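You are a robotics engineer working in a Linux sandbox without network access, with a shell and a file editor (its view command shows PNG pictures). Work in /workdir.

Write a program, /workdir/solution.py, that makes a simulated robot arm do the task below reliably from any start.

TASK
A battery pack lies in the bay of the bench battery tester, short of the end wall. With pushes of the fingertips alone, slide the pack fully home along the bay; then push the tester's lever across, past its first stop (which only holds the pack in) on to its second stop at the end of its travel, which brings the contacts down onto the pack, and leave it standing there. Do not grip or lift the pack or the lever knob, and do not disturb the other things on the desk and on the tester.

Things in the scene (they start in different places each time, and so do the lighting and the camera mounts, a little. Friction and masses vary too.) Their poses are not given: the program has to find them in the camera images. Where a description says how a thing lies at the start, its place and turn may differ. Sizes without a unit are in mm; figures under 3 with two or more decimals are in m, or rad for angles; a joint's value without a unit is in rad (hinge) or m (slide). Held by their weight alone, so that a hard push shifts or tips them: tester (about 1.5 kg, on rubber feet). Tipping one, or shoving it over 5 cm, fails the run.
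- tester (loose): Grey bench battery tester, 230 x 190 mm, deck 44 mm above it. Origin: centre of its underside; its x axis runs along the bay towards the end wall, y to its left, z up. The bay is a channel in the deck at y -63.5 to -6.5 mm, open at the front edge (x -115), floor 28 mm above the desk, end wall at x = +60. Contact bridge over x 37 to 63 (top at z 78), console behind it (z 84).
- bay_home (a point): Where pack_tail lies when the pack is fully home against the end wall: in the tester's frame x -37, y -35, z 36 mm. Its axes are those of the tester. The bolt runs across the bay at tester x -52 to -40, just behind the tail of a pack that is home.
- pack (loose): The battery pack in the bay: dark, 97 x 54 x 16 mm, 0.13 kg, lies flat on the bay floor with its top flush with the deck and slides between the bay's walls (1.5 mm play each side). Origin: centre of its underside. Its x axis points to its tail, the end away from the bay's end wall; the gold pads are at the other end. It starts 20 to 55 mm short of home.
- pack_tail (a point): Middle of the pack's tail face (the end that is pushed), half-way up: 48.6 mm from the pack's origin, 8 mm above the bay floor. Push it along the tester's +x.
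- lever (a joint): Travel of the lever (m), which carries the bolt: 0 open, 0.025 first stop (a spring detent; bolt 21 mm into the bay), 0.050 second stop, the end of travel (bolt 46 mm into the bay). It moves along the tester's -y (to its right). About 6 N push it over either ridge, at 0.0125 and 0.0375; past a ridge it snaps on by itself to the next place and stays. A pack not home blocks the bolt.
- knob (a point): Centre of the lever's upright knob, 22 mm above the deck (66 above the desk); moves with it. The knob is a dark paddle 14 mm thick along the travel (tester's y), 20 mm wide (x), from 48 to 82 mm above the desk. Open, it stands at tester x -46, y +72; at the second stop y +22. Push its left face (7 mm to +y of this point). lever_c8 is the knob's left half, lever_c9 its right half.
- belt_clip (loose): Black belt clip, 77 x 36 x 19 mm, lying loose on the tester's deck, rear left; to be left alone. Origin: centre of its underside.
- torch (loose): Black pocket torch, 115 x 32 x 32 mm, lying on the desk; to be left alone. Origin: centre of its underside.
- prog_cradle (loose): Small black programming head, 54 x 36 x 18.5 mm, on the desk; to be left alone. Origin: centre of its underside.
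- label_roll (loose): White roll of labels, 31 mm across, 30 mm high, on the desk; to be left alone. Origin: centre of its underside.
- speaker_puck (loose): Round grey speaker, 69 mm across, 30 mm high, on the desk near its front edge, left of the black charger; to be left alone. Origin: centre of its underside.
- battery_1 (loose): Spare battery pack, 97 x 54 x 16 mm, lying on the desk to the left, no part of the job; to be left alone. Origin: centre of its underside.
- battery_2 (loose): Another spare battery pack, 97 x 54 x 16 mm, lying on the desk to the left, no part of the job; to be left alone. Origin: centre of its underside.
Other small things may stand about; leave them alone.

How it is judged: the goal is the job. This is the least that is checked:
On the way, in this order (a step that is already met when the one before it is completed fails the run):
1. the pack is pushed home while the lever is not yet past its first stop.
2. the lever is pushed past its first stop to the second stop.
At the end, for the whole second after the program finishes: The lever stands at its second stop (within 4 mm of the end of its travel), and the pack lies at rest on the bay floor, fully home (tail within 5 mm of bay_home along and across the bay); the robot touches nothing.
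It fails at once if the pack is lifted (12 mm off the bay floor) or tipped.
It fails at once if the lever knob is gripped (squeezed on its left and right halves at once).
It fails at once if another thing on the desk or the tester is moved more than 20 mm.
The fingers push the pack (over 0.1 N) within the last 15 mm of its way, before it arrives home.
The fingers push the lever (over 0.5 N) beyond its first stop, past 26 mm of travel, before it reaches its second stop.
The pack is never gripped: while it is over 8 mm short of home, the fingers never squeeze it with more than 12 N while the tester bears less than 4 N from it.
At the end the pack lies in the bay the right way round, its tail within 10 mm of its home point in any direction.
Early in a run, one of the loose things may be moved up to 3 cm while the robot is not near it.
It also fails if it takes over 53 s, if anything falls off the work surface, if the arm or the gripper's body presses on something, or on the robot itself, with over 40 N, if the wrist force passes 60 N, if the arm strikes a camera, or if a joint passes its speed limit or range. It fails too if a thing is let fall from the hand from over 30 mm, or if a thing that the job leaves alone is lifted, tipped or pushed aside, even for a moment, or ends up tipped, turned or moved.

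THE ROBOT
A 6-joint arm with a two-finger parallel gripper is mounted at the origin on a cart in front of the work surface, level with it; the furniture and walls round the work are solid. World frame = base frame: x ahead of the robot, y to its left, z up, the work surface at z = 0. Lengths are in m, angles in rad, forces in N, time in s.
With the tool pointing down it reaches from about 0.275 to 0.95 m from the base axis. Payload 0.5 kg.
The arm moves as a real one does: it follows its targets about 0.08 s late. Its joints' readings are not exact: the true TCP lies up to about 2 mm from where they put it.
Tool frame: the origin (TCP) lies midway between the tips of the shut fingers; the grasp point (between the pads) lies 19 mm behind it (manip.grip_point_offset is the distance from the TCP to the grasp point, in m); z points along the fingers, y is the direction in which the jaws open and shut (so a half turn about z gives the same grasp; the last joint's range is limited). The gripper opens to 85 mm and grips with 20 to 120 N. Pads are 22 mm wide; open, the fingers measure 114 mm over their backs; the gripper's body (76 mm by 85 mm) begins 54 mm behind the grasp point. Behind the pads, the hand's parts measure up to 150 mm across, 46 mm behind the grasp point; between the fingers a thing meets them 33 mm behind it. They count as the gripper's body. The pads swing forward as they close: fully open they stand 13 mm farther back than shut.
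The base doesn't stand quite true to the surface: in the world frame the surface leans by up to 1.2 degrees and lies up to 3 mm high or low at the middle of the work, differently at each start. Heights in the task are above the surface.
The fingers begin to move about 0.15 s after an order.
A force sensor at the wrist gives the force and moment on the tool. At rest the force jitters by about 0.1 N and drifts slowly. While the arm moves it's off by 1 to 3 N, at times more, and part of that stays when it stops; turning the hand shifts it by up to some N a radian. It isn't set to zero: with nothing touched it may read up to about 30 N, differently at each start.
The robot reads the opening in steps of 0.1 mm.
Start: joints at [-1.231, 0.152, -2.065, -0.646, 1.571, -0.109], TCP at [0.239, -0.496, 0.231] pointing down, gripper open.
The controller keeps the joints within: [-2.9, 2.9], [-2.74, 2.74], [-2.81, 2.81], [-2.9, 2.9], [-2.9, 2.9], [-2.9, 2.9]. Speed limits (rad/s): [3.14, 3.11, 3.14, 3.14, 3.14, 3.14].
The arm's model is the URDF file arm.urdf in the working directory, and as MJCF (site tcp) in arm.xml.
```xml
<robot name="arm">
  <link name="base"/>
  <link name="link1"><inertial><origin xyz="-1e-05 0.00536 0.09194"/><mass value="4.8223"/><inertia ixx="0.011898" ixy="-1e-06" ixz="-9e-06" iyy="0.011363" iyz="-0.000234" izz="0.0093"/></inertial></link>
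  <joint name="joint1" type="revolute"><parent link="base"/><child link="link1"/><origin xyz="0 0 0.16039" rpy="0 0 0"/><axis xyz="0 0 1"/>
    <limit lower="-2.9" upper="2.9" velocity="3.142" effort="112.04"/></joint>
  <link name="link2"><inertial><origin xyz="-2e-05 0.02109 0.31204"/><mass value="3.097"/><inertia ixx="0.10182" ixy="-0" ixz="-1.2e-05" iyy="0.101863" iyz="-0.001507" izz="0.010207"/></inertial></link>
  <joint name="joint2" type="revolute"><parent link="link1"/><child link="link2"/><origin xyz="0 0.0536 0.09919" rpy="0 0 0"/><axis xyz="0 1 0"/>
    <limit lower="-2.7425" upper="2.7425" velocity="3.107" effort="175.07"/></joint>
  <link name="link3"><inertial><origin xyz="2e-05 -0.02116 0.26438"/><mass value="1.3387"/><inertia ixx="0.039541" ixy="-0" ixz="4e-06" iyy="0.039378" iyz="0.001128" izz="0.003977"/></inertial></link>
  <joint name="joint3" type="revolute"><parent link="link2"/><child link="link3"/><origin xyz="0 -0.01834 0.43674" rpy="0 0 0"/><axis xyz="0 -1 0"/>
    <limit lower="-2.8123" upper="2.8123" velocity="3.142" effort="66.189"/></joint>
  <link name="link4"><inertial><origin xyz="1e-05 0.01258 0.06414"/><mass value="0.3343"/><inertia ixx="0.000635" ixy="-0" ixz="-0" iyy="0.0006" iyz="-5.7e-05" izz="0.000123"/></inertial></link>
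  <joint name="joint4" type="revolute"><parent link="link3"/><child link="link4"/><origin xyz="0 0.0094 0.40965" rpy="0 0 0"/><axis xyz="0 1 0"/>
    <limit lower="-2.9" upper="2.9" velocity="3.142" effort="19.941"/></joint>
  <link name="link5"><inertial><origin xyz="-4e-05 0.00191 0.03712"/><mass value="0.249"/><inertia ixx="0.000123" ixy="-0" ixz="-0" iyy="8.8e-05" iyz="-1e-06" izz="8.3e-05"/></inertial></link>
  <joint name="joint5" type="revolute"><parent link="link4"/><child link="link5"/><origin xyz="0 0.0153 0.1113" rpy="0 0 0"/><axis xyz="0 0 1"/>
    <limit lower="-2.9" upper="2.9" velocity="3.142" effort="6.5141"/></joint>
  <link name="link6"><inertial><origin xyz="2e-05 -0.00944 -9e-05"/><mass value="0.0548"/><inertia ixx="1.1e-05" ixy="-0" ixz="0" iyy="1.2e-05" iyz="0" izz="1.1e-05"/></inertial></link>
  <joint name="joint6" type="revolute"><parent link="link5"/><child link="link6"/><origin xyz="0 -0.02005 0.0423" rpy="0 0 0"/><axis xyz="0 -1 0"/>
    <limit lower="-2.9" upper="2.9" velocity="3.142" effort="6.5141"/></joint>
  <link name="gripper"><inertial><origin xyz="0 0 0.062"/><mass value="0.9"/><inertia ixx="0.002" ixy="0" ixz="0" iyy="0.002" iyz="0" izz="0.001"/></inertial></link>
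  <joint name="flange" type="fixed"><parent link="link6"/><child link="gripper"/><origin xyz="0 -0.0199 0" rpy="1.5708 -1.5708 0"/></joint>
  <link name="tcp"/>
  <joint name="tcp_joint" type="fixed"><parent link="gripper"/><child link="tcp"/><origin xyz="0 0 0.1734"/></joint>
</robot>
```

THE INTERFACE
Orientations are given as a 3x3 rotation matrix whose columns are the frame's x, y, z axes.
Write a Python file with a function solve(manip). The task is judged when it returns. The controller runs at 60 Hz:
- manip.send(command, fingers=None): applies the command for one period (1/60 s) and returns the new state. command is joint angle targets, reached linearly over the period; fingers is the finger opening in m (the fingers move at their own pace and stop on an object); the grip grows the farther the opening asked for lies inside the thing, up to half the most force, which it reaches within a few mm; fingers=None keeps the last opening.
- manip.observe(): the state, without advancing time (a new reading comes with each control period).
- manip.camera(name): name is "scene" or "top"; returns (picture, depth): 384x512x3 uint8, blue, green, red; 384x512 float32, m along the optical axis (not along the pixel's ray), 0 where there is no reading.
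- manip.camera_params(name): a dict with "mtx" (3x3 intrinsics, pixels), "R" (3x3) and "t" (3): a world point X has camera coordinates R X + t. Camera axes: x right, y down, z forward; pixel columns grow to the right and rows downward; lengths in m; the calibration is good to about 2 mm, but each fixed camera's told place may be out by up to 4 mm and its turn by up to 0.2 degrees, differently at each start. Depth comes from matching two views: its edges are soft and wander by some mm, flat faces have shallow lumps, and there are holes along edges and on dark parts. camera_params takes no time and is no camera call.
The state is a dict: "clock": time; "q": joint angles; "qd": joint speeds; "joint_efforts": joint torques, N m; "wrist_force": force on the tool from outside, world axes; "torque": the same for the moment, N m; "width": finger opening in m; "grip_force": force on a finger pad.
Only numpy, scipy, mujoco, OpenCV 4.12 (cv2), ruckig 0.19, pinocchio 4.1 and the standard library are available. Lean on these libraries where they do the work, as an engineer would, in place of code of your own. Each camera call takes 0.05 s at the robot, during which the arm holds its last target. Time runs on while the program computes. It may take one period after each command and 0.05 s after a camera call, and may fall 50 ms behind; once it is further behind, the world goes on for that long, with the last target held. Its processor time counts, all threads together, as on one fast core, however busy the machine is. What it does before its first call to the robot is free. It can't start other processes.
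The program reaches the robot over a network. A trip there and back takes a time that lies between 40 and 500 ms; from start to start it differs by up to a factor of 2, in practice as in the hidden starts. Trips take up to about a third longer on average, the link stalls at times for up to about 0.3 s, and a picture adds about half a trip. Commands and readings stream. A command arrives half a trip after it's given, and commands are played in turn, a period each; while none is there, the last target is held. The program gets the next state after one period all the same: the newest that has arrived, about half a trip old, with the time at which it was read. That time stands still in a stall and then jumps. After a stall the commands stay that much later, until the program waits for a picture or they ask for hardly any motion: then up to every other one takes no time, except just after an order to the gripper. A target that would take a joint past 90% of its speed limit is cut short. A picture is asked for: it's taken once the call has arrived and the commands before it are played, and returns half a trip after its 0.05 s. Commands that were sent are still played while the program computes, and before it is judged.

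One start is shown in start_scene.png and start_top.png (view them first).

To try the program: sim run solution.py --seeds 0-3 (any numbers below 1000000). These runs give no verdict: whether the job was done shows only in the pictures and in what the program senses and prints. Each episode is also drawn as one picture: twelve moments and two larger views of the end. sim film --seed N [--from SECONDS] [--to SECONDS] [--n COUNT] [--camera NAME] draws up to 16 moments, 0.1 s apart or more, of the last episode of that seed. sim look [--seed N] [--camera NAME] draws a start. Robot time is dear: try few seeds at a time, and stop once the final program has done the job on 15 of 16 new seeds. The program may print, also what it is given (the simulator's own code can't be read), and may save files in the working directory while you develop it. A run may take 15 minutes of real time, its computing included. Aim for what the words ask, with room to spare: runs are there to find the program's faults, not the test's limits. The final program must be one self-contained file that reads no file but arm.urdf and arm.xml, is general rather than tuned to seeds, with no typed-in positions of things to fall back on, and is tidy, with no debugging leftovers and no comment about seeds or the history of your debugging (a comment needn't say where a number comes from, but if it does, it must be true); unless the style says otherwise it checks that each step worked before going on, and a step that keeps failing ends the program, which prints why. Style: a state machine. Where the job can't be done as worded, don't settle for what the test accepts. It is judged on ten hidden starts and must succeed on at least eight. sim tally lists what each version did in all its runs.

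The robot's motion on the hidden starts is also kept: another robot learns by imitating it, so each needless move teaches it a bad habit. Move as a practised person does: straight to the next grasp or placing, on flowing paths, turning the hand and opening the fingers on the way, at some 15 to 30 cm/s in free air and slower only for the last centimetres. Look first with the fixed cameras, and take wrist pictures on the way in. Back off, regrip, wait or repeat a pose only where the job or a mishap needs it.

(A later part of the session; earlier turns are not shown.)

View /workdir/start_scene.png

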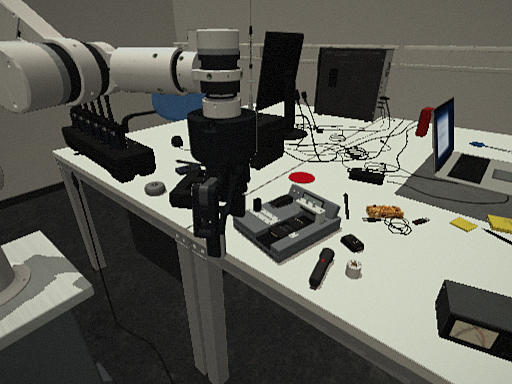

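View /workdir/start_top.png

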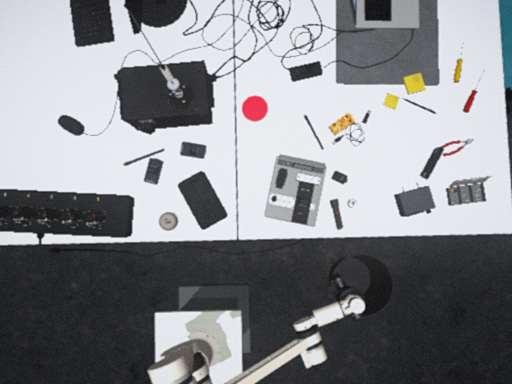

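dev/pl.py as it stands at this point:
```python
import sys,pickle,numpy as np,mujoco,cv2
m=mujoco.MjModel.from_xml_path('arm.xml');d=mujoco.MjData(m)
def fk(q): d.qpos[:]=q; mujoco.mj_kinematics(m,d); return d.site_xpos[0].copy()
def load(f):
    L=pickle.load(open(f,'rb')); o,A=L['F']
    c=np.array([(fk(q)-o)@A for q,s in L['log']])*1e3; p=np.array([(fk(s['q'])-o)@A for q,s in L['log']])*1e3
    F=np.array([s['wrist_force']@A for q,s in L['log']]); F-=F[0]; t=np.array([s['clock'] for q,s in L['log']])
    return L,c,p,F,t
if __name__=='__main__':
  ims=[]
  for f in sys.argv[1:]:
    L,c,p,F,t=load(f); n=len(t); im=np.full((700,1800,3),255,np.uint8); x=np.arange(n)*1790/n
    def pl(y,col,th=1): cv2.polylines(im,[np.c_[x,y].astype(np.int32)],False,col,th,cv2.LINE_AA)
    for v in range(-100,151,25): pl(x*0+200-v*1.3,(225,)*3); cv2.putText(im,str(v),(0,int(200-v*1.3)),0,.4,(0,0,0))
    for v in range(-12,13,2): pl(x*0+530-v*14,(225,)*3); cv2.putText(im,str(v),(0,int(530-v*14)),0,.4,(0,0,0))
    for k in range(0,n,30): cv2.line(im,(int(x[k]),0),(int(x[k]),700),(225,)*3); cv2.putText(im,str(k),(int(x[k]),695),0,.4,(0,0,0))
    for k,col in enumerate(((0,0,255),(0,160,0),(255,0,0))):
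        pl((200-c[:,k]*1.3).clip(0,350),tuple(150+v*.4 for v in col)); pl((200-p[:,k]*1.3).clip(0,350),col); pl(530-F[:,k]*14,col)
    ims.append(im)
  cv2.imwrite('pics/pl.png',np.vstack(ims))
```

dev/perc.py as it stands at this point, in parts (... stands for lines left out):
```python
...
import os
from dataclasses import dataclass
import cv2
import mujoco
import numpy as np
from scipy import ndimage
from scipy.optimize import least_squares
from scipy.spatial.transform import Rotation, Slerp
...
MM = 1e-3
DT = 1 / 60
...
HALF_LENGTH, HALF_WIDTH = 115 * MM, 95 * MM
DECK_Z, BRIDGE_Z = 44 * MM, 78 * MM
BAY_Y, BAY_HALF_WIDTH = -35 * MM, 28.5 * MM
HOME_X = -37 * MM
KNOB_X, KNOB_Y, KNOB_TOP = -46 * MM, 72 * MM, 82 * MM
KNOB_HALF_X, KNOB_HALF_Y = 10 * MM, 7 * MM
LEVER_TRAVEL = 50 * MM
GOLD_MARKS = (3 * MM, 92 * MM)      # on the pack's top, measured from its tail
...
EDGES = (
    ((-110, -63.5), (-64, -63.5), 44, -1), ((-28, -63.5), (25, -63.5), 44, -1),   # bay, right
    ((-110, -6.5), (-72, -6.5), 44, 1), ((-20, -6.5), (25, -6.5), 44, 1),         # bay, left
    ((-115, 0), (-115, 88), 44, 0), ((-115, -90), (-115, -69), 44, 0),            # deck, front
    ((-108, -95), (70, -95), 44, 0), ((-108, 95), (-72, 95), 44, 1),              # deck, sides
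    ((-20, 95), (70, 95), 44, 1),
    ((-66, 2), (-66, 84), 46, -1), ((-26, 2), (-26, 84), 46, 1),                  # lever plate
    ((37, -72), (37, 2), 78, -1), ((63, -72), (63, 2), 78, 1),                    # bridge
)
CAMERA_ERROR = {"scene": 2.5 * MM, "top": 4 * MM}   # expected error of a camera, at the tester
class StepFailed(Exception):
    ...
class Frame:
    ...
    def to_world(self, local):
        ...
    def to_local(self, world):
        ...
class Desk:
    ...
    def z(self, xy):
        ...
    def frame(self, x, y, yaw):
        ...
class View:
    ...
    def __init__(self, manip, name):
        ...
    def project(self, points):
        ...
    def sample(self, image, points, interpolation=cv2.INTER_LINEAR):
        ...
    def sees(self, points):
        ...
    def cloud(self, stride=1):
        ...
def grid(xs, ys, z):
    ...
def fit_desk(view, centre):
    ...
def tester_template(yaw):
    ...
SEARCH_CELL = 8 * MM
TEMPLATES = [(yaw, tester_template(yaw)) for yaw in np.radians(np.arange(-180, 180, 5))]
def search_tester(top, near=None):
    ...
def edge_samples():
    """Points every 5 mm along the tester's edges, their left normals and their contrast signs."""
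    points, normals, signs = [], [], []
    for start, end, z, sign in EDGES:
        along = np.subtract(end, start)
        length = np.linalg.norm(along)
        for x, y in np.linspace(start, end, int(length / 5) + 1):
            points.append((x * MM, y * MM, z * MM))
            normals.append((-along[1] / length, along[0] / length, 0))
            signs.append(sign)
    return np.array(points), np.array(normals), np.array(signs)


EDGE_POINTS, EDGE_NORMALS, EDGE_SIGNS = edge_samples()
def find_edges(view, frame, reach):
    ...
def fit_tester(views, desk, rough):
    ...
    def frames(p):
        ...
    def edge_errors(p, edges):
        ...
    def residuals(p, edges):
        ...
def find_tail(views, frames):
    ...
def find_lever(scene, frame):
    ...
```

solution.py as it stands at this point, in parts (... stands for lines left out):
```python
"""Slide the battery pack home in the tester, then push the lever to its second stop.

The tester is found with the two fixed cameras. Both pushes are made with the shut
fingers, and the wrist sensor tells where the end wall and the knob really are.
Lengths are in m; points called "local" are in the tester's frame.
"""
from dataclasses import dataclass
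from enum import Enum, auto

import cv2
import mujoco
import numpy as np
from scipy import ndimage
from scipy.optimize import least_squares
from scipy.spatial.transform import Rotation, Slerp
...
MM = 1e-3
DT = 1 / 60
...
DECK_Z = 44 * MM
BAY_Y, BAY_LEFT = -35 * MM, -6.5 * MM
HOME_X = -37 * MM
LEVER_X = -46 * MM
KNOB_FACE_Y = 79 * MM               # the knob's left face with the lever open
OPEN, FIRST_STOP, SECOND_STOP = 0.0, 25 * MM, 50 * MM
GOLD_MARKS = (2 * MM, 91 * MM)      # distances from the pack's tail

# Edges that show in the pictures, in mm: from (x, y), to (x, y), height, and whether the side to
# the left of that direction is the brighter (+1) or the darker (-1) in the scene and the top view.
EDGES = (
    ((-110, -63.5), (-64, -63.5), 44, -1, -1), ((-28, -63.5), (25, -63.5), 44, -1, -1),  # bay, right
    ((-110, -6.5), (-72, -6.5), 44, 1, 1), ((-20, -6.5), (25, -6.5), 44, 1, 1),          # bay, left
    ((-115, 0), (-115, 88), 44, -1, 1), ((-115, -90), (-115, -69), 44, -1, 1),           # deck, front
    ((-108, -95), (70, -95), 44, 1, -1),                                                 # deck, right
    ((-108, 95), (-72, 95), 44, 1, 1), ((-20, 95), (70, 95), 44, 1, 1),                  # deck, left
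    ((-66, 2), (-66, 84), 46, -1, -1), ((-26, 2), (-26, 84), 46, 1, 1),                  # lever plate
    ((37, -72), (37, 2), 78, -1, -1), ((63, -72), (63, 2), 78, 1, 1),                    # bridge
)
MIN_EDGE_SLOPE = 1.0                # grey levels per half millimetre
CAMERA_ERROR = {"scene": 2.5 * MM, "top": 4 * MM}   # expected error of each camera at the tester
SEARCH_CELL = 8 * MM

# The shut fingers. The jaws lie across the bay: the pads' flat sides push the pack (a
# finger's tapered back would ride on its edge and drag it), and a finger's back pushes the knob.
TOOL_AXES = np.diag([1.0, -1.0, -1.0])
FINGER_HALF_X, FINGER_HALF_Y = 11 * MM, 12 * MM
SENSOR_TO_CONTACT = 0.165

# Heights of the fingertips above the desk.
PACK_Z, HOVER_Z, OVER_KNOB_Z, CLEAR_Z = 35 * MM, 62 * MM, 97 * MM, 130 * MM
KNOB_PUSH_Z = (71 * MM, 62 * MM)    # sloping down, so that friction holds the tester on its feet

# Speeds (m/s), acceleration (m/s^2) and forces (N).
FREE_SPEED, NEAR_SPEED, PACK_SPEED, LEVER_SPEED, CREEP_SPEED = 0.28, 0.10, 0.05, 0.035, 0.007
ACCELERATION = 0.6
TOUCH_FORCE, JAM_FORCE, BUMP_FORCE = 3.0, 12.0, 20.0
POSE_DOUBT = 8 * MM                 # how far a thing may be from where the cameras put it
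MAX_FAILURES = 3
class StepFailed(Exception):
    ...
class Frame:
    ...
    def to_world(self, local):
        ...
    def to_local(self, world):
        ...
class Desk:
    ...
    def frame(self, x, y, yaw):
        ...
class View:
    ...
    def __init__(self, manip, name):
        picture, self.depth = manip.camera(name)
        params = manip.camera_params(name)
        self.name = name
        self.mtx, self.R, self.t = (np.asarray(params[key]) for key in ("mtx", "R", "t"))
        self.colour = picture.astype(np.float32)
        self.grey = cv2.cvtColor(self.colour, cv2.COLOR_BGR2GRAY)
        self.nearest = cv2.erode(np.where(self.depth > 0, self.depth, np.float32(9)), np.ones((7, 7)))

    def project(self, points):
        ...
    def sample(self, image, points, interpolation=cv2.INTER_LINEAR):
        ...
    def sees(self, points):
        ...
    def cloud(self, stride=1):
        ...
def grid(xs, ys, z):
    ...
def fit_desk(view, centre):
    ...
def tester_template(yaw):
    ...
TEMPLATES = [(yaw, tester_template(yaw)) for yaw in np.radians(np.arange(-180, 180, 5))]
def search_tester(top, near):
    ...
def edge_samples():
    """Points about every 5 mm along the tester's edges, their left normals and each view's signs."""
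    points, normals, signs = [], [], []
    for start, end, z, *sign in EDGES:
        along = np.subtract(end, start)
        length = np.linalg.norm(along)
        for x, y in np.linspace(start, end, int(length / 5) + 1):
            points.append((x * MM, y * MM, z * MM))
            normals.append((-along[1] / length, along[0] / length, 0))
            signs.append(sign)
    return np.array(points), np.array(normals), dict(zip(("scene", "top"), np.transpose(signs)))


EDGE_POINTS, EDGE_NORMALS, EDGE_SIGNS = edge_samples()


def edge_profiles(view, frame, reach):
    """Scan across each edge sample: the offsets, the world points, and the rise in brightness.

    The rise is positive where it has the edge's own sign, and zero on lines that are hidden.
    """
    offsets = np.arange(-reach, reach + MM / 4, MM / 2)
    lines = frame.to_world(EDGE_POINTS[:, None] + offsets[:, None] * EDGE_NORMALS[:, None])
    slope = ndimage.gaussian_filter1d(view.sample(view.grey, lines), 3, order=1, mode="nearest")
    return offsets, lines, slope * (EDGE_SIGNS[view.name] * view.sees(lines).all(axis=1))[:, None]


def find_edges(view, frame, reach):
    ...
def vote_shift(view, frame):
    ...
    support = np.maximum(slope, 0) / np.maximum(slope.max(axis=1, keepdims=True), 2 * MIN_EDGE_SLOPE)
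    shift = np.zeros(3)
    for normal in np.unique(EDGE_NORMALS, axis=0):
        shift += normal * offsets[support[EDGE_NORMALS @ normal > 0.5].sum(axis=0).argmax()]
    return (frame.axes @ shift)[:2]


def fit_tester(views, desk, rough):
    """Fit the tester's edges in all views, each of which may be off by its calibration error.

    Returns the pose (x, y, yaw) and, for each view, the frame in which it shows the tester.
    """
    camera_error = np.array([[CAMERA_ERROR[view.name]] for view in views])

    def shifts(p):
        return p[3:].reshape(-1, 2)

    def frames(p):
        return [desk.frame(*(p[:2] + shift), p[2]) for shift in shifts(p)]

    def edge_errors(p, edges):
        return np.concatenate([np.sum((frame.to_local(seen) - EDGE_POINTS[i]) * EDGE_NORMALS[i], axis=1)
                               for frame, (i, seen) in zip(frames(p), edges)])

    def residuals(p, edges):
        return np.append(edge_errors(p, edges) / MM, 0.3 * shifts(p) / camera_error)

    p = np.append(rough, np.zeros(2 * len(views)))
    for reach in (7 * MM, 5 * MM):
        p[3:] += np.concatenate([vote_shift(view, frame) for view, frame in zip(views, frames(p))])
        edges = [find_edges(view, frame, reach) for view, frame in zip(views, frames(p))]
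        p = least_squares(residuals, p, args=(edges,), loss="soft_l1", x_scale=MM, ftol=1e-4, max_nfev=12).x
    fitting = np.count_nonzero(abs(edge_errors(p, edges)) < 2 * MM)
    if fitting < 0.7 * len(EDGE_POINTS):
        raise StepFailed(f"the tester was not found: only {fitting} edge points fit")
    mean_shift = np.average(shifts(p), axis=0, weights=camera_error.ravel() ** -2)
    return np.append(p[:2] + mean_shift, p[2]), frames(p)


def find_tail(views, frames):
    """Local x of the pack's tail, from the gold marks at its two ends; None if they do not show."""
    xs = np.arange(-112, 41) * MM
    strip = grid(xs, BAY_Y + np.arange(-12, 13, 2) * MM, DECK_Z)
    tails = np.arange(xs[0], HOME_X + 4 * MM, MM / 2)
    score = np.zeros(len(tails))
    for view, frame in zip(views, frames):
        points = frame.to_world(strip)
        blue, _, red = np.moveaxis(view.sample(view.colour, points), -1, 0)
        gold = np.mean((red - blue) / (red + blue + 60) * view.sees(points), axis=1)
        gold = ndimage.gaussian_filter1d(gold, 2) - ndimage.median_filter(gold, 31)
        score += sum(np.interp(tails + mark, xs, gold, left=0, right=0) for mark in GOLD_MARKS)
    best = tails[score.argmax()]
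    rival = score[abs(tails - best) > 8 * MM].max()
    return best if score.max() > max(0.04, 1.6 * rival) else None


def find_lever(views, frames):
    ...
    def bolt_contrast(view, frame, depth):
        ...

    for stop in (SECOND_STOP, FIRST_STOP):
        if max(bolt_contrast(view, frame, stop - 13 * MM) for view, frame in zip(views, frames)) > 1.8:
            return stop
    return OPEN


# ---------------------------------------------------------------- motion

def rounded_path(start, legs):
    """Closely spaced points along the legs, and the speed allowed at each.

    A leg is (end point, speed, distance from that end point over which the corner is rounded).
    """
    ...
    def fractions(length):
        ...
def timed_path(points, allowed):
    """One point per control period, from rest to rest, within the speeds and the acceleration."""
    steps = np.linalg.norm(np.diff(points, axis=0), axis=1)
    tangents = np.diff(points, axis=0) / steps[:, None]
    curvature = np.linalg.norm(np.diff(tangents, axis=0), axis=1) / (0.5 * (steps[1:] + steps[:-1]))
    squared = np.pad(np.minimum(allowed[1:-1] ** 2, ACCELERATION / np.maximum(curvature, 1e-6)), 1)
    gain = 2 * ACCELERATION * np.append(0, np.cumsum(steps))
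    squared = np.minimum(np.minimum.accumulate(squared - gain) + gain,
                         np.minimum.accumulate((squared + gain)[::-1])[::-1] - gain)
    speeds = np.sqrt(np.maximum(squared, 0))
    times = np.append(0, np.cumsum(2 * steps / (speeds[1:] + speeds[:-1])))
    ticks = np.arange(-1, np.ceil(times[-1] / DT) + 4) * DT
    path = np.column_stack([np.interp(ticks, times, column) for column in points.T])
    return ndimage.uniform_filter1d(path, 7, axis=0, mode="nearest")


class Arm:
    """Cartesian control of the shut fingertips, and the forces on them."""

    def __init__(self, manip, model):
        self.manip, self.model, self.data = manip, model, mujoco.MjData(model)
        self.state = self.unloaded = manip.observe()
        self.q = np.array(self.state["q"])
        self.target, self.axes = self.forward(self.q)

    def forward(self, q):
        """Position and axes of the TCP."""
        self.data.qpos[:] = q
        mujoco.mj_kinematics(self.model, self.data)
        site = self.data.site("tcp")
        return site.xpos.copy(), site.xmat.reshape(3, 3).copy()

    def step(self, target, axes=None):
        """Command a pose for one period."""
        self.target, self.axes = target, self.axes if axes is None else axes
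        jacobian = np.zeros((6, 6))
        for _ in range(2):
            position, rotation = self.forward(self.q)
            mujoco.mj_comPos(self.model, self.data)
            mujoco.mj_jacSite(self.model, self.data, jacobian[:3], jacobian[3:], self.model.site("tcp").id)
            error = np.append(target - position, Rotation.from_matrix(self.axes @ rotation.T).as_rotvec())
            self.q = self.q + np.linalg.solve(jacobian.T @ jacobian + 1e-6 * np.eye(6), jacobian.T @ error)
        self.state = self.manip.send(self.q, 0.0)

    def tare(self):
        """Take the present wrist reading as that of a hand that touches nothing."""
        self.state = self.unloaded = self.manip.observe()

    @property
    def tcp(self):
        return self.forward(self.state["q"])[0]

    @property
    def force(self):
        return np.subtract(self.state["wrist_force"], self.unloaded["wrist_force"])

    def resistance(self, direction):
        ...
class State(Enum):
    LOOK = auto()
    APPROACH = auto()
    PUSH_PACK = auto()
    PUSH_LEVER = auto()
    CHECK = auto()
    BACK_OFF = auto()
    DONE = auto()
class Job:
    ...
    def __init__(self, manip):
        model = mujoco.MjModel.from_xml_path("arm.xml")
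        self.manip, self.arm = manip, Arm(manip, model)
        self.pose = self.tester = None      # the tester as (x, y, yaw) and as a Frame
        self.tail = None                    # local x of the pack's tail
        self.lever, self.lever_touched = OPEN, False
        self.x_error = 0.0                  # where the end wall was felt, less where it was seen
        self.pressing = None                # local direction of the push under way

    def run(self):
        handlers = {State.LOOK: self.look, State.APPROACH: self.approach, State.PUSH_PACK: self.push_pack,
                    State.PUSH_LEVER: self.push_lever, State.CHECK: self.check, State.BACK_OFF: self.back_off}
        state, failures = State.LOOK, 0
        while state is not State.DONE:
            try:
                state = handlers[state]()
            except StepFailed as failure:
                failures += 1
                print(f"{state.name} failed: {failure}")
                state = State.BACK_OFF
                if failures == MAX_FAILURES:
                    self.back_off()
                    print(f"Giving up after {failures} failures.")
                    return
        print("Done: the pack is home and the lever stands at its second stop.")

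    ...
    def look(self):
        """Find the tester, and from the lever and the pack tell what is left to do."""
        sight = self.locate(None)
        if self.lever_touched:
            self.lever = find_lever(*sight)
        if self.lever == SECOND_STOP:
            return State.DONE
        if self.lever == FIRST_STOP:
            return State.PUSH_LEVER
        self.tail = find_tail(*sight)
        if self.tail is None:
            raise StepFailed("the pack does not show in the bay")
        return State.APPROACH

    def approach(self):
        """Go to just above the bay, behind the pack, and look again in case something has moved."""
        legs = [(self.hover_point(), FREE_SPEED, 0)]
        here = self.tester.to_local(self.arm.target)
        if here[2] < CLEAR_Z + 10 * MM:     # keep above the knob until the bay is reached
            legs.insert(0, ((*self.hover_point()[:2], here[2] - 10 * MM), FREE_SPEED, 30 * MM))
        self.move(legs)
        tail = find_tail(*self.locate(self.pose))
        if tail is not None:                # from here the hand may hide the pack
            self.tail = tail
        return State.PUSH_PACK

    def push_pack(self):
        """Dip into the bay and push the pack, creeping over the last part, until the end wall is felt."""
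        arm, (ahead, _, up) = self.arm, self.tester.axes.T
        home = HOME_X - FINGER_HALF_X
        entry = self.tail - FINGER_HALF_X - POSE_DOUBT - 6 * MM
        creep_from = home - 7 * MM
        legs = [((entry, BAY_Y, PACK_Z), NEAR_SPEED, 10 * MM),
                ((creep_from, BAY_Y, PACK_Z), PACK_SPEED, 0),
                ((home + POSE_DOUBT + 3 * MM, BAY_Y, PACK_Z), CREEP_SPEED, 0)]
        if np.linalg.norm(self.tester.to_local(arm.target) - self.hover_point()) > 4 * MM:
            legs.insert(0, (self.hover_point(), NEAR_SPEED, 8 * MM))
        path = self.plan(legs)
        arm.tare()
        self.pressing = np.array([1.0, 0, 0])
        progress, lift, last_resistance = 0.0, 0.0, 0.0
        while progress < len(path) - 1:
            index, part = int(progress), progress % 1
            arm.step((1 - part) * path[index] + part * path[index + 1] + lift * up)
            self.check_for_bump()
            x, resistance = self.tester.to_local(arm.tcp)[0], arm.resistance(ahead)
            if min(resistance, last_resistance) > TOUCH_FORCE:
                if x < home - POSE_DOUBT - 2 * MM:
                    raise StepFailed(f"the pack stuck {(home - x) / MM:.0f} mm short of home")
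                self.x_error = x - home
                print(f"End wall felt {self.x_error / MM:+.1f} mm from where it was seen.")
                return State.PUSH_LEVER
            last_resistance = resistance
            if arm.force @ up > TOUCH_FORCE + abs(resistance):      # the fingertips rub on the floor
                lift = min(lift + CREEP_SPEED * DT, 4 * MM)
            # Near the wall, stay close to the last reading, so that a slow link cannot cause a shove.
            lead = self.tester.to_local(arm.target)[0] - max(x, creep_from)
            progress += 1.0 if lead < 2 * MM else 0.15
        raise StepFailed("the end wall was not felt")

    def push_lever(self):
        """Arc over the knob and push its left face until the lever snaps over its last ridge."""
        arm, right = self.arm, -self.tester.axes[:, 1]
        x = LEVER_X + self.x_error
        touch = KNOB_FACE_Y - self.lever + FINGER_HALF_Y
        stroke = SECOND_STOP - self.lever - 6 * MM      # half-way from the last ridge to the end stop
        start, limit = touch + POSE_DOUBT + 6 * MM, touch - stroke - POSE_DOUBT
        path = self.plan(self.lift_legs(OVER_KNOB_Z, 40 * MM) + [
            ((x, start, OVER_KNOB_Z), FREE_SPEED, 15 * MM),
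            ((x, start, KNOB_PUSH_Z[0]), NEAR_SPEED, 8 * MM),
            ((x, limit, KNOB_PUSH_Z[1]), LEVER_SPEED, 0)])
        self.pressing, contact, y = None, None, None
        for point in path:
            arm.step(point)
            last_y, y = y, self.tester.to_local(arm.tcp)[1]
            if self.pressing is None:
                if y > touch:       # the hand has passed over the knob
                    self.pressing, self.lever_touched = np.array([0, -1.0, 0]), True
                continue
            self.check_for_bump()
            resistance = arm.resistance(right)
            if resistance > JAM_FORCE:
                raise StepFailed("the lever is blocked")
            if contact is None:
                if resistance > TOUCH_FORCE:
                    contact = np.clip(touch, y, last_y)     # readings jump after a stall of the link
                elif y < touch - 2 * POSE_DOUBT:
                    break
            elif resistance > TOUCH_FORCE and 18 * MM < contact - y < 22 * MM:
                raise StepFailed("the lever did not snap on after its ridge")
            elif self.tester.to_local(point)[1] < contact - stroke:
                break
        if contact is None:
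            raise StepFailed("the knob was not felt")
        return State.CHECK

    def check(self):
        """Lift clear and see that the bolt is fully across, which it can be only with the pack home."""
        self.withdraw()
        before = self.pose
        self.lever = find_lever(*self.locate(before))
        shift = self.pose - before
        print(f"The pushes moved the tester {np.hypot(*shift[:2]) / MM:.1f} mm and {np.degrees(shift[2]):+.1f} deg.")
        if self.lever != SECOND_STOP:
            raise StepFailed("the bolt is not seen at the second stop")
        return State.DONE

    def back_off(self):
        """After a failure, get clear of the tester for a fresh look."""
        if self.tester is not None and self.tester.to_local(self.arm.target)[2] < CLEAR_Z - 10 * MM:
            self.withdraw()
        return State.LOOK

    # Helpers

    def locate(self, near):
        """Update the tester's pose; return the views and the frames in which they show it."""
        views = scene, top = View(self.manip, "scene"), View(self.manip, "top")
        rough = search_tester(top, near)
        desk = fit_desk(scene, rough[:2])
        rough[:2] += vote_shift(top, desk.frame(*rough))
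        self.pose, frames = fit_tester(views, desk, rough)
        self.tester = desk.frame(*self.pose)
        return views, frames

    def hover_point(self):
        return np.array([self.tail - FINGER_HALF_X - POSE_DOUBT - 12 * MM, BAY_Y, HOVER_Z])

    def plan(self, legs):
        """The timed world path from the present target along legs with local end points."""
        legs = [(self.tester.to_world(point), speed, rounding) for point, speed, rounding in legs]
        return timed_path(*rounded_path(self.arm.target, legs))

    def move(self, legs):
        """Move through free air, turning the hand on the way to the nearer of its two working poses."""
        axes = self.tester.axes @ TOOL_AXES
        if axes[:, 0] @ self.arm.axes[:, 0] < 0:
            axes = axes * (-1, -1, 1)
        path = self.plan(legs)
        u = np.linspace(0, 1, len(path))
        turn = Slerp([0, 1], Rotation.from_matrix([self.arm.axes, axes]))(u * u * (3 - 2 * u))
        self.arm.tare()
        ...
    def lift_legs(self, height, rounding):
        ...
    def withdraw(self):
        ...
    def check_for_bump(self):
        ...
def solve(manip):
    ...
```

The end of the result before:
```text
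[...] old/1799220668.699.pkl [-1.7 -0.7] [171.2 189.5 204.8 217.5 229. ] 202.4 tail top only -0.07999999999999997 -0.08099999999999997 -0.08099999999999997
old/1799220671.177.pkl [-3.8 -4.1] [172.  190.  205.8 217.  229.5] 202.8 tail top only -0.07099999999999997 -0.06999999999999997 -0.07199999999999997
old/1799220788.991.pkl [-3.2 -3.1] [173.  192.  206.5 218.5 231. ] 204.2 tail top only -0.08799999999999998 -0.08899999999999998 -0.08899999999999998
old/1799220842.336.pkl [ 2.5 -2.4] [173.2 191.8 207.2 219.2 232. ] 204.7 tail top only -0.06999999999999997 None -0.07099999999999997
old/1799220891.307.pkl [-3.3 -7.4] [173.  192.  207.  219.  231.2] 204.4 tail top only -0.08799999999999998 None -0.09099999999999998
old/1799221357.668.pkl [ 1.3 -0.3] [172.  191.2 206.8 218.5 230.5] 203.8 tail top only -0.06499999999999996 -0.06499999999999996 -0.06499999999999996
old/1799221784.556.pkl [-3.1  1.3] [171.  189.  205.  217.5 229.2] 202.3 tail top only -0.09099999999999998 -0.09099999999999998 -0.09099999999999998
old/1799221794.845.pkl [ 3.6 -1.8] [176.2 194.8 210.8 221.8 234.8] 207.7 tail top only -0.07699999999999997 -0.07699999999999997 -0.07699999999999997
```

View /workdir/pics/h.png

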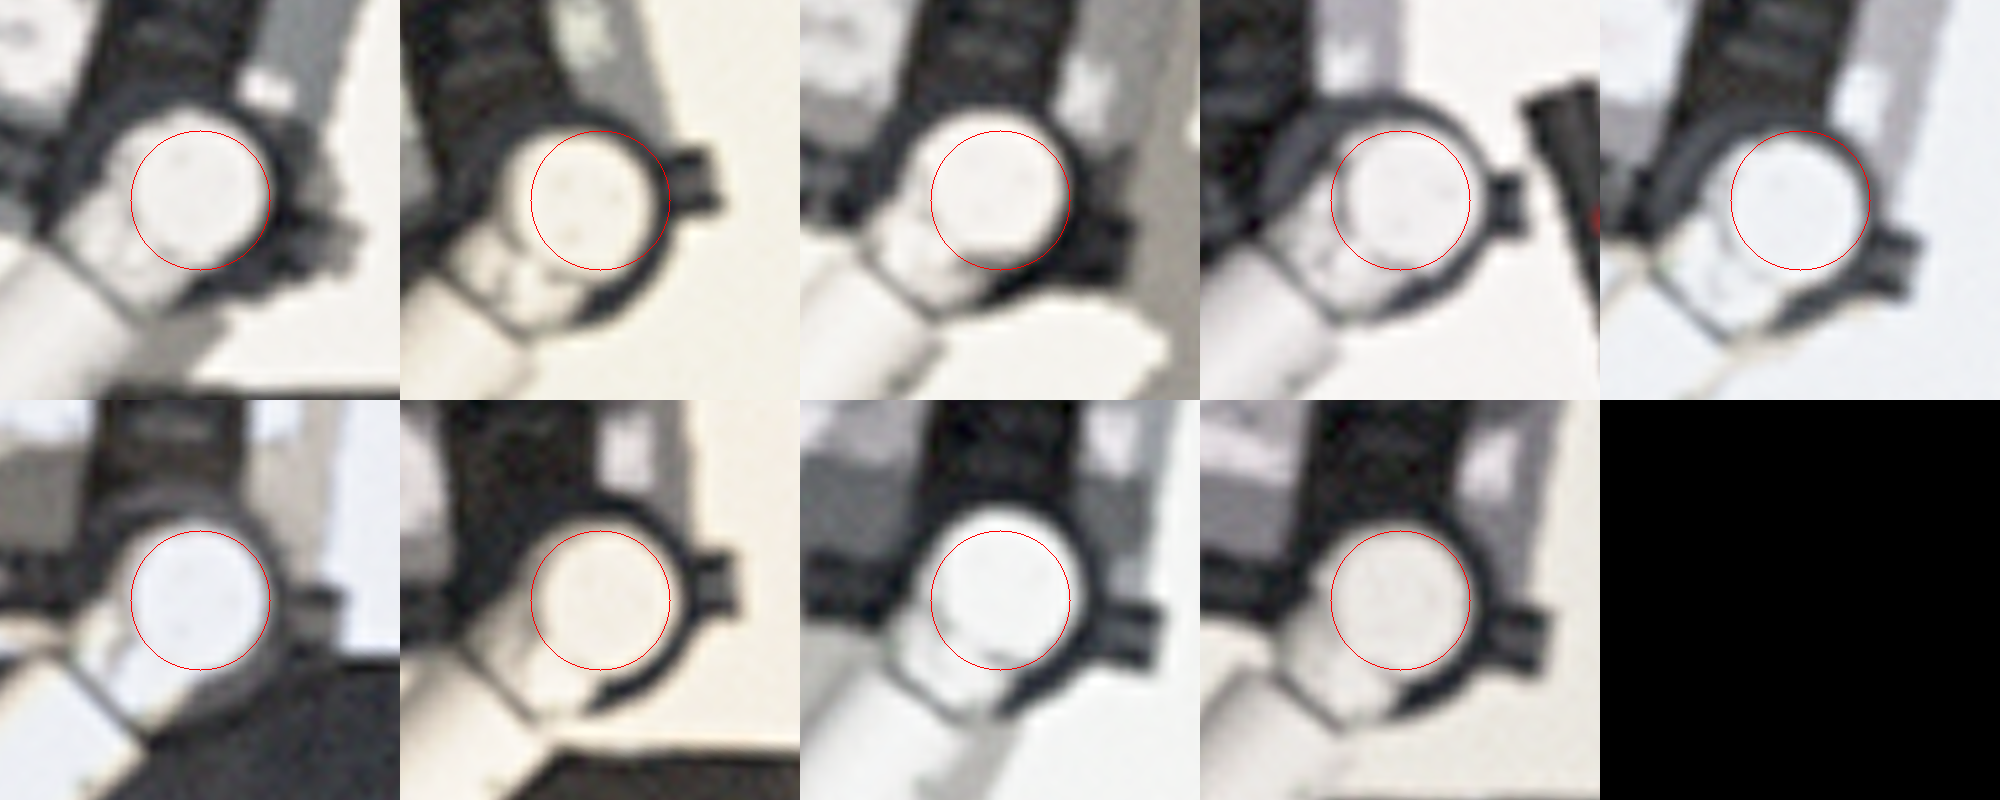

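```bash
cd /workdir; python - <<'E'
s=open('solution.py').read()+'''
def _probe(self):
    arm=self.arm; p=self.hover_point(); p[0]=max(p[0]+.006,-.112); p[2]=.039
    for q in self.plan([(p,.06,0)]): arm.step(q)
    for k in range(20): arm.step(arm.target)
    arm.tare(); up=self.tester.axes[:,2]
    for k in range(240):
        arm.step(arm.target-up*.005*DT)
        if arm.force@up>2: break
    print('FLOOR',self.tester.to_local(arm.tcp)*1e3,'desk',self.tester.origin[2]*1e3)
    for q in self.plan([(p,.06,0)]): arm.step(q)
    return State.DONE
Job.push_pack=_probe
'''
open('dev/z.py','w').write(s+open('dev/logwrap.py').read())
E
sim run dev/z.py --seeds 0-2 | grep -e FLOOR -e logs -e "ran ("; sim run dev/z.py --seeds 4| grep -e FLOOR -e logs -e "ran ("; sim run dev/z.py --seeds 203-205| grep -e FLOOR -e logs -e "ran ("
```

```text
seed 0: ran (7.55 s, 0.17 s of it while the program computed)
    FLOOR [-89.07137631 -35.00605464  28.13858975] desk 1.9864005755519352
    /workdir/logs/1799221975.123.pkl
seed 1: ran (6.8 s, 0.07 s of it while the program computed)
    FLOOR [-108.95290828  -34.97504403   30.99131507] desk -1.8317475340173113
    /workdir/logs/1799221974.669.pkl
seed 2: ran (7.13 s, 0.15 s of it while the program computed)
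    FLOOR [-96.83183523 -35.15742839  30.95293009] desk -3.729458416958508
    /workdir/logs/1799221974.751.pkl
seed 4: ran (7.41 s, 0.06 s of it while the program computed)
    FLOOR [-96.01363543 -34.93886682  30.1995433 ] desk 2.3424145825389
    /workdir/logs/1799222010.994.pkl
seed 203: ran (7.22 s, 0.17 s of it while the program computed)
    FLOOR [-107.03255236  -34.98911346   30.47889895] desk 2.269152753478866
    /workdir/logs/1799222042.951.pkl
seed 204: ran (6.52 s, 0.11 s of it while the program computed)
    FLOOR [-111.98623418  -35.01755707   33.63836709] desk -2.8801003663419946
    /workdir/logs/1799222039.857.pkl
seed 205: ran (8.44 s, 0.17 s of it while the program computed)
    FLOOR [-102.31619819  -34.84160964   25.1452764 ] desk 3.361382093773321
    /workdir/logs/1799222042.090.pkl
```

```bash
cd /workdir; mkdir -p probe; mv logs/* probe; python - <<'E'
s=open('solution.py').read()
def r(a,b):
    global s
    assert s.count(a)==1,a; s=s.replace(a,b)
def between(a,b,new):
    global s
    i=s.index(a); j=s.index(b,i); s=s[:i]+new+s[j:]
between('The tester is found with','Lengths are in m','''The top camera gives the tester's place and the scene camera the desk's height; a sighting
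of the wrist in both takes out their calibration errors. Both pushes are made with the shut
fingers, and the wrist sensor tells where the end wall and the knob really are.
''')
between("# Edges that show","# The shut fingers",'''# Edges that show from above, in mm: from (x, y), to (x, y), height, and whether the side to
# the left of that direction is the brighter (+1) or the darker (-1).
EDGES = (
    ((-110, -63.5), (-64, -63.5), 44, -1), ((-28, -63.5), (25, -63.5), 44, -1),  # bay, right
    ((-110, -6.5), (-72, -6.5), 44, 1), ((-20, -6.5), (25, -6.5), 44, 1),        # bay, left
    ((-115, -90), (-115, 88), 44, 1),                                            # deck, front
    ((-108, -95), (70, -95), 44, -1),                                            # deck, right
    ((-108, 95), (-72, 95), 44, 1), ((-20, 95), (70, 95), 44, 1),                # deck, left
    ((-66, 2), (-66, 84), 46, -1), ((-26, 2), (-26, 84), 46, 1),                 # lever plate
    ((37, -72), (37, 2), 78, -1), ((63, -72), (63, 2), 78, 1),                   # bridge
)
MIN_EDGE_SLOPE = 1.0                # grey levels per half millimetre
SEARCH_CELL = 8 * MM

# The wrist, with heights above the TCP: the white disc it shows from above, and the borders
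# between its dark and white bands, with the sign of the change in brightness going up.
DISC_RADIUS, DISC_HEIGHT = 24.5 * MM, 230 * MM
BAND_RADIUS = 21 * MM
BAND_BORDERS = ((174.8 * MM, 1), (193.4 * MM, -1), (208.9 * MM, 1), (220.7 * MM, -1), (233 * MM, 1))

''')
r("their left normals and each view's signs.","their left normals and their contrast signs.")
r("for start, end, z, *sign in EDGES","for start, end, z, sign in EDGES")
r('dict(zip(("scene", "top"), np.transpose(signs)))','np.array(signs)')
r("EDGE_SIGNS[view.name]","EDGE_SIGNS"); r("        self.name = name\n","")
between("def fit_tester","# ---------------------------------------------------------------- motion",'''def fit_tester(top, desk, rough):
    """The (x, y, yaw) that best lays the tester's edges on those in the top view."""
    def errors_in_mm(pose, found, seen):
        return np.sum((desk.frame(*pose).to_local(seen) - EDGE_POINTS[found]) * EDGE_NORMALS[found], axis=1) / MM

    pose = rough + np.append(vote_shift(top, desk.frame(*rough)), 0)
    for reach in (8 * MM, 5 * MM, 4 * MM):
        edges = find_edges(top, desk.frame(*pose), reach)
        if len(edges[0]) < 0.4 * len(EDGE_POINTS):
            raise StepFailed("the tester was not found: too few of its edges show")
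        pose = least_squares(errors_in_mm, pose, args=edges, loss="soft_l1", x_scale=MM, ftol=1e-4).x
    if np.median(abs(errors_in_mm(pose, *edges))) > 1.5:
        raise StepFailed("the tester was not found: its edges do not fit")
    return pose


def wrist_offset(scene, top, tcp, up, outward):
    """Where the cameras show the wrist, less where the joints put it.

    Up is the hand's axis, towards the wrist; outward points away from the link that carries it.
    """
    steps = np.arange(-90, 91) * MM / 2
    patch = top.sample(top.grey, tcp + DISC_HEIGHT * up + grid(steps, steps, 0))
    around = grid(steps[28:-28], steps[28:-28], 0)
    radius = np.linalg.norm(around, axis=2)
    beyond = (radius - DISC_RADIUS) / (2 * MM)
    rim = -beyond * np.exp(-beyond ** 2 / 2) * (around @ outward > -0.3 * radius)
    match = cv2.matchTemplate(patch, rim.astype(np.float32), cv2.TM_CCOEFF) / abs(rim).sum()
    offset = np.append((np.array(np.unravel_index(match.argmax(), match.shape)) - 28) * MM / 2, 0)

    side = np.cross(up, -scene.R.T @ scene.t - tcp)
    side /= np.linalg.norm(side)
    heights, rises = np.arange(160, 250, 0.25) * MM, np.arange(-8, 8.1, 0.25) * MM
    strip = (tcp + BAND_RADIUS * np.cross(side, up) + heights[:, None, None] * up
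             + np.arange(-6, 7, 2)[:, None] * MM * side)
    slope = ndimage.gaussian_filter1d(scene.sample(scene.grey, strip).mean(axis=1), 4, order=1)
    bands = np.mean([sign * np.interp(border + rises, heights, slope) for border, sign in BAND_BORDERS], axis=0)
    if match.max() < 15 or bands.max() < 1:
        raise StepFailed("the wrist does not show in the pictures")
    offset[2] = rises[bands.argmax()]
    return offset


def find_tail(view, frame):
    """Local x of the pack's tail, from the gold marks at its two ends; None if they do not show."""
    xs = np.arange(-112, 41) * MM
    points = frame.to_world(grid(xs, BAY_Y + np.arange(-12, 13, 2) * MM, DECK_Z))
    blue, _, red = np.moveaxis(view.sample(view.colour, points), -1, 0)
    gold = np.mean((red - blue) / (red + blue + 60) * view.sees(points), axis=1)
    gold = ndimage.gaussian_filter1d(gold, 2) - ndimage.median_filter(gold, 31)
    tails = np.arange(xs[0], HOME_X + 4 * MM, MM / 2)
    score = sum(np.interp(tails + mark, xs, gold, left=0, right=0) for mark in GOLD_MARKS)
    best = tails[score.argmax()]
    rival = score[abs(tails - best) > 8 * MM].max()
    return best if score.max() > max(0.04, 1.6 * rival) else None


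def find_lever(view, frame):
    """The lever's stop, from how far the bright bolt reaches into the dark bay; None if that is hidden."""
    for stop in (SECOND_STOP, FIRST_STOP):
        ys = BAY_LEFT - stop + np.arange(9, 18, 2) * MM
        points = frame.to_world(grid(LEVER_X + np.array([-20, -3, 0, 3, 20]) * MM, ys, DECK_Z - 2 * MM))
        if not view.sees(points).all():
            return None
        grey = view.sample(view.grey, points).mean(axis=1)
        if grey[1:-1].mean() > 1.8 * (max(grey[0], grey[-1]) + 5):
            return stop
    return OPEN


''')
r("PACK_Z, HOVER_Z, OVER_KNOB_Z, CLEAR_Z = 35 * MM","PACK_Z, HOVER_Z, OVER_KNOB_Z, CLEAR_Z = 36 * MM")
r('''    @property
    def force(self):''','''    def wrist(self):
        """From the newest joint readings: the TCP, the hand's axis towards the wrist, and link 5's axis."""
        tcp, axes = self.forward(self.manip.observe()["q"])
        return tcp, -axes[:, 2], self.data.body("link5").xmat.reshape(3, 3)[:, 2].copy()

    @property
    def force(self):''')
between("        self.pose = self.tester = None","        self.tail = None",'''        self.scene = self.top = None        # the latest views
        self.pose = self.seen = None        # the tester as they show it: (x, y, yaw) and Frame
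        self.camera_offset = np.zeros(3)    # where the cameras show a thing, less where the arm finds it
        self.pack_z = PACK_Z
''')
r('''    def run(self):''','''    @property
    def tester(self):
        """The tester's frame in the arm's terms."""
        return Frame(self.seen.origin - self.camera_offset, self.seen.axes)

    def run(self):''')
between("        sight = self.locate(None)","        if self.lever == SECOND_STOP",'''        self.locate(None)
        if self.lever_touched:
            self.read_lever()
''')
r("self.tail = find_tail(*sight)","self.tail = self.read(find_tail)")
r("and look again in case something has moved.","and look again, now with the wrist beside the work.")
r("        tail = find_tail(*self.locate(self.pose))\n","""        self.locate(self.pose)
        self.camera_offset = wrist_offset(self.scene, self.top, *self.arm.wrist())
        tail = self.read(find_tail)
""")
r("(entry, BAY_Y, PACK_Z)","(entry, BAY_Y, self.pack_z)");r("(creep_from, BAY_Y, PACK_Z)","(creep_from, BAY_Y, self.pack_z)");r("3 * MM, BAY_Y, PACK_Z)","3 * MM, BAY_Y, self.pack_z)")
r("if np.linalg.norm(self.tester.to_local(arm.target) - self.hover_point()) > 4 * MM:","if np.linalg.norm((self.tester.to_local(arm.target) - self.hover_point())[:2]) > 11 * MM:")
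r("progress, lift, last_resistance = 0.0, 0.0, 0.0","progress, last_resistance = 0.0, 0.0")
r(" + lift * up)",")")
r('''            self.check_for_bump()
            x, resistance = self.tester.to_local(arm.tcp)[0], arm.resistance(ahead)
''','''            x, resistance = self.tester.to_local(arm.tcp)[0], arm.resistance(ahead)
            if x < self.tail - FINGER_HALF_X and arm.force @ up > 2 * TOUCH_FORCE:
                self.pack_z += 3 * MM
                raise StepFailed("the fingertips touched the bay's floor")
            self.check_for_bump()
''')
between("            if arm.force @ up > TOUCH_FORCE + abs","            # Near the wall","")
r("        self.lever = find_lever(*self.locate(before))\n","        self.locate(before)\n")
r('''        if self.lever != SECOND_STOP:''','''        self.read_lever()
        if self.lever != SECOND_STOP:''')
r("if self.tester is not None and","if self.seen is not None and")
between("    def locate","    def hover_point",'''    def locate(self, near):
        """Take both pictures and find the tester in them."""
        self.scene, self.top = View(self.manip, "scene"), View(self.manip, "top")
        rough = search_tester(self.top, near)
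        desk = fit_desk(self.scene, rough[:2])
        self.pose = fit_tester(self.top, desk, rough)
        self.seen = desk.frame(*self.pose)

    def read(self, finder):
        """What the finder makes of the top view or, failing that, of the scene view."""
        value = finder(self.top, self.seen)
        if value is None:       # the offset's x and y belong to the top camera, its z to the scene camera
            value = finder(self.scene, Frame(self.seen.origin - self.camera_offset * (1, 1, 0), self.seen.axes))
        return value

    def read_lever(self):
        stop = self.read(find_lever)
        if stop is None:
            raise StepFailed("the bolt is hidden from both cameras")
        self.lever = stop

''')
open('solution.py','w').write(s)
E
cat > dev/g.py <<'E'
import sys,pickle,glob
sys.path.insert(0,'dev')
from pl import load
src=open('solution.py').read()
src=src.replace("    if match.max() <","    OUT.append('disc%.0f band%.1f'%(match.max(),bands.max()))\n    if match.max() <").replace("    if np.median(abs","    OUT.append('n%d/%.1f'%(len(edges[0]),np.median(abs(errors_in_mm(pose,*edges)))))\n    if np.median(abs").replace("    return best if","    OUT.append('g%.2f/%.2f'%(score.max(),rival))\n    return best if")
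OUT=[]; exec(src)
for a in sys.argv[1:]: exec(a)
np.set_printoptions(precision=1,suppress=True,linewidth=200)
class M:
    def __init__(s,L): s.L=L; s.i=iter(L['pics'])
    def camera(s,n): return next(s.i)[1]
    def camera_params(s,n): return s.L['params'][n]
    def observe(s): return s.L['log'][s.L['pics'][2][2]][1]
res=[]
for f in sorted(glob.glob('old/*'))[2:]+sorted(glob.glob('probe/*'))+sorted(glob.glob('logs/*')):
    L,c,p,F,t=load(f); OUT.clear(); j=Job(M(L)); j.locate(None); p0=j.pose; t0=j.read(find_tail); j.locate(j.pose); j.camera_offset=wrist_offset(j.scene,j.top,*j.arm.wrist()); t1=j.read(find_tail)
    T=j.tester; o,A=L['F']; P=T.to_local(p/1e3@A.T+o)*1e3; k0=L['pics'][2][2]; d=(j.pose-p0)*1e3
    M_=np.array([s['torque'] for q,s in L['log']]); M_=(M_-M_[k0])@A/.165; e=np.full(3,np.nan)
    if 'probe' in f: e[2]=P[k0+np.argmax(F[k0:,2]-F[k0+40,2]>2),2]-28
    elif (P[k0:,1]>0).any():
        kt=k0+np.argmax(P[k0:,1]>0)
        if M_[k0:kt,1].max()>5: e[0]=P[k0+np.argmax(M_[k0:kt,1]>3),0]+48
        e[1]=P[kt+np.argmax(M_[kt:,0]>3),1]-91
    lev=[]
    for k in range(2,len(L['pics'])//2): j.locate(j.pose); lev.append((find_lever(j.top,j.seen),find_lever(j.scene,T)))
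    print(f[-11:-4],'err',e,'off',j.camera_offset*1e3,'d',d,np.array([t0 or np.nan,t1 or np.nan])*1e3,*OUT[:7],lev); res.append(e)
print(len(EDGE_POINTS),np.nanmean(res,0),np.nanstd(res,0))
E
python dev/g.py; for a in DISC_HEIGHT=.212 DISC_HEIGHT=.25 DISC_RADIUS=.023 DISC_RADIUS=.026; do echo $a; python dev/g.py $a | tail -1; done
```

```text
668.142 err [0.1 3.2 nan] off [ 3.5  2.5 -0.5] d [-0.1 -0.1 -1.5] [-64. -63.] n202/0.5 g0.17/0.01 n146/0.5 disc60 band4.2 g0.12/0.01 n142/0.5 [(0.05, 0.05)]
668.699 err [-0.3  1.1  nan] off [-2.5  7.5 -3.5] d [ 0.1  0.4 -4. ] [-81. -81.] n202/1.0 g0.15/0.02 n150/0.7 disc60 band6.2 g0.11/0.05 n147/0.5 [(0.05, 0.05)]
671.177 err [-1.2  3.2  nan] off [ 4.   3.5 -3.3] d [ 0.2 -0.1  2.5] [-71. -71.] n200/0.5 g0.17/0.02 n151/0.5 disc65 band5.3 g0.13/0.01 n143/0.5 [(0.05, 0.0)]
788.991 err [-0.2  2.5  nan] off [ 0.5 -2.  -2.3] d [-0.   0.1 -0.9] [-88. -89.] n202/0.5 g0.17/0.01 n153/0.5 disc49 band5.5 g0.10/0.01 n147/0.5 [(0.05, 0.05)]
842.336 err [0.2 2.8 nan] off [-4.5  4.  -1.5] d [ 0.1  0.1 -1.1] [-70. -72.] n202/0.5 g0.07/0.00 n154/0.5 disc58 band5.9 g0.04/0.01 g0.08/0.01 n147/0.5 [(0.025, 0.025), (0.025, 0.025), (0.05, 0.05)]
891.307 err [nan 1.9 nan] off [-1.   2.5 -1.8] d [-0.1  0.3 -4.1] [-88. -90.] n202/0.6 g0.04/0.01 n154/1.0 disc53 band8.0 g0.01/0.01 g0.10/0.01 n148/0.5 [(0.05, 0.05)]
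016.101 err [nan 2.2 nan] off [-1.   2.5 -1.8] d [-0.   0.2 -3.7] [-88. -91.] n202/0.6 g0.04/0.01 n158/1.0 disc53 band7.2 g0.03/0.01 g0.11/0.02 n157/0.5 [(0.0, 0.0), (None, None), (0.05, 0.05)]
357.668 err [-0.5  2.1  nan] off [-0.5 -1.  -2.3] d [-0.6 -0.  -2.7] [-66. -65.] n202/0.5 g0.18/0.04 n151/0.5 disc60 band8.0 g0.12/0.02 n151/0.5 [(0.05, 0.05)]
784.556 err [nan nan nan] off [ 4.  -1.  -3.8] d [0.2 0.1 2. ] [-91. -91.] n202/0.5 g0.15/0.01 n154/0.5 disc67 band6.0 g0.08/0.01 n148/0.5 n155/0.5 [(None, 0.0), (None, None), (None, 0.0), (None, None)]
794.845 err [-0.7  1.4  nan] off [-1.   1.5  1.5] d [-0.3  0.  -2.7] [-78. -77.] n202/0.5 g0.14/0.02 n156/0.5 disc59 band8.5 g0.09/0.01 n130/0.5 n147/0.5 [(None, 0.0), (None, 0.0), (0.05, 0.05)]
974.669 err [ nan  nan -0.5] off [-2.5  7.  -3.5] d [ 0.   0.4 -3.2] [-81. -81.] n202/1.0 g0.15/0.02 n151/1.0 disc61 band6.1 g0.11/0.06 []
974.751 err [ nan  nan -0.6] off [ 4.   3.5 -3.5] d [ 0.2 -0.1  2.2] [-71. -71.] n200/0.5 g0.17/0.02 n152/0.5 disc64 band5.3 g0.13/0.01 []
975.123 err [ nan  nan -0.4] off [ 3.5  2.5 -0.5] d [-0.1 -0.1 -1.5] [-64. -63.] n202/0.5 g0.17/0.01 n146/0.5 disc60 band4.2 g0.12/0.01 []
010.994 err [nan nan 0.9] off [-4.5  3.5 -1.2] d [ 0.1 -0.  -1.7] [-70. -70.] n202/0.5 g0.07/0.00 n153/0.5 disc57 band6.0 g0.04/0.01 []
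039.857 err [nan nan 2.2] off [ 4.  -1.  -3.5] d [0.2 0.1 2. ] [-91. -91.] n202/0.5 g0.15/0.01 n154/0.5 disc67 band6.0 g0.08/0.01 []
042.090 err [ nan  nan -1.3] off [-1.   1.5  1.5] d [-0.3  0.  -2.7] [-78. -77.] n202/0.5 g0.14/0.02 n156/0.5 disc59 band8.5 g0.09/0.01 []
042.951 err [nan nan 2.3] off [-0.5  7.  -0.2] d [0.3 0.  2.2] [-81. -81.] n202/0.5 g0.19/0.03 n150/0.5 disc58 band6.9 g0.11/0.03 []
202 [-0.4  2.3  0.4] [0.4 0.7 1.3]
DISC_HEIGHT=.212
202 [0.5 0.6 0.4] [0.6 0.7 1.3]
DISC_HEIGHT=.25
202 [-1.4  4.   0.4] [0.8 0.9 1.4]
DISC_RADIUS=.023
202 [0.8 1.  0.4] [0.7 0.8 1.3]
DISC_RADIUS=.026
202 [-1.5  3.4  0.4] [0.7 0.6 1.3]
```

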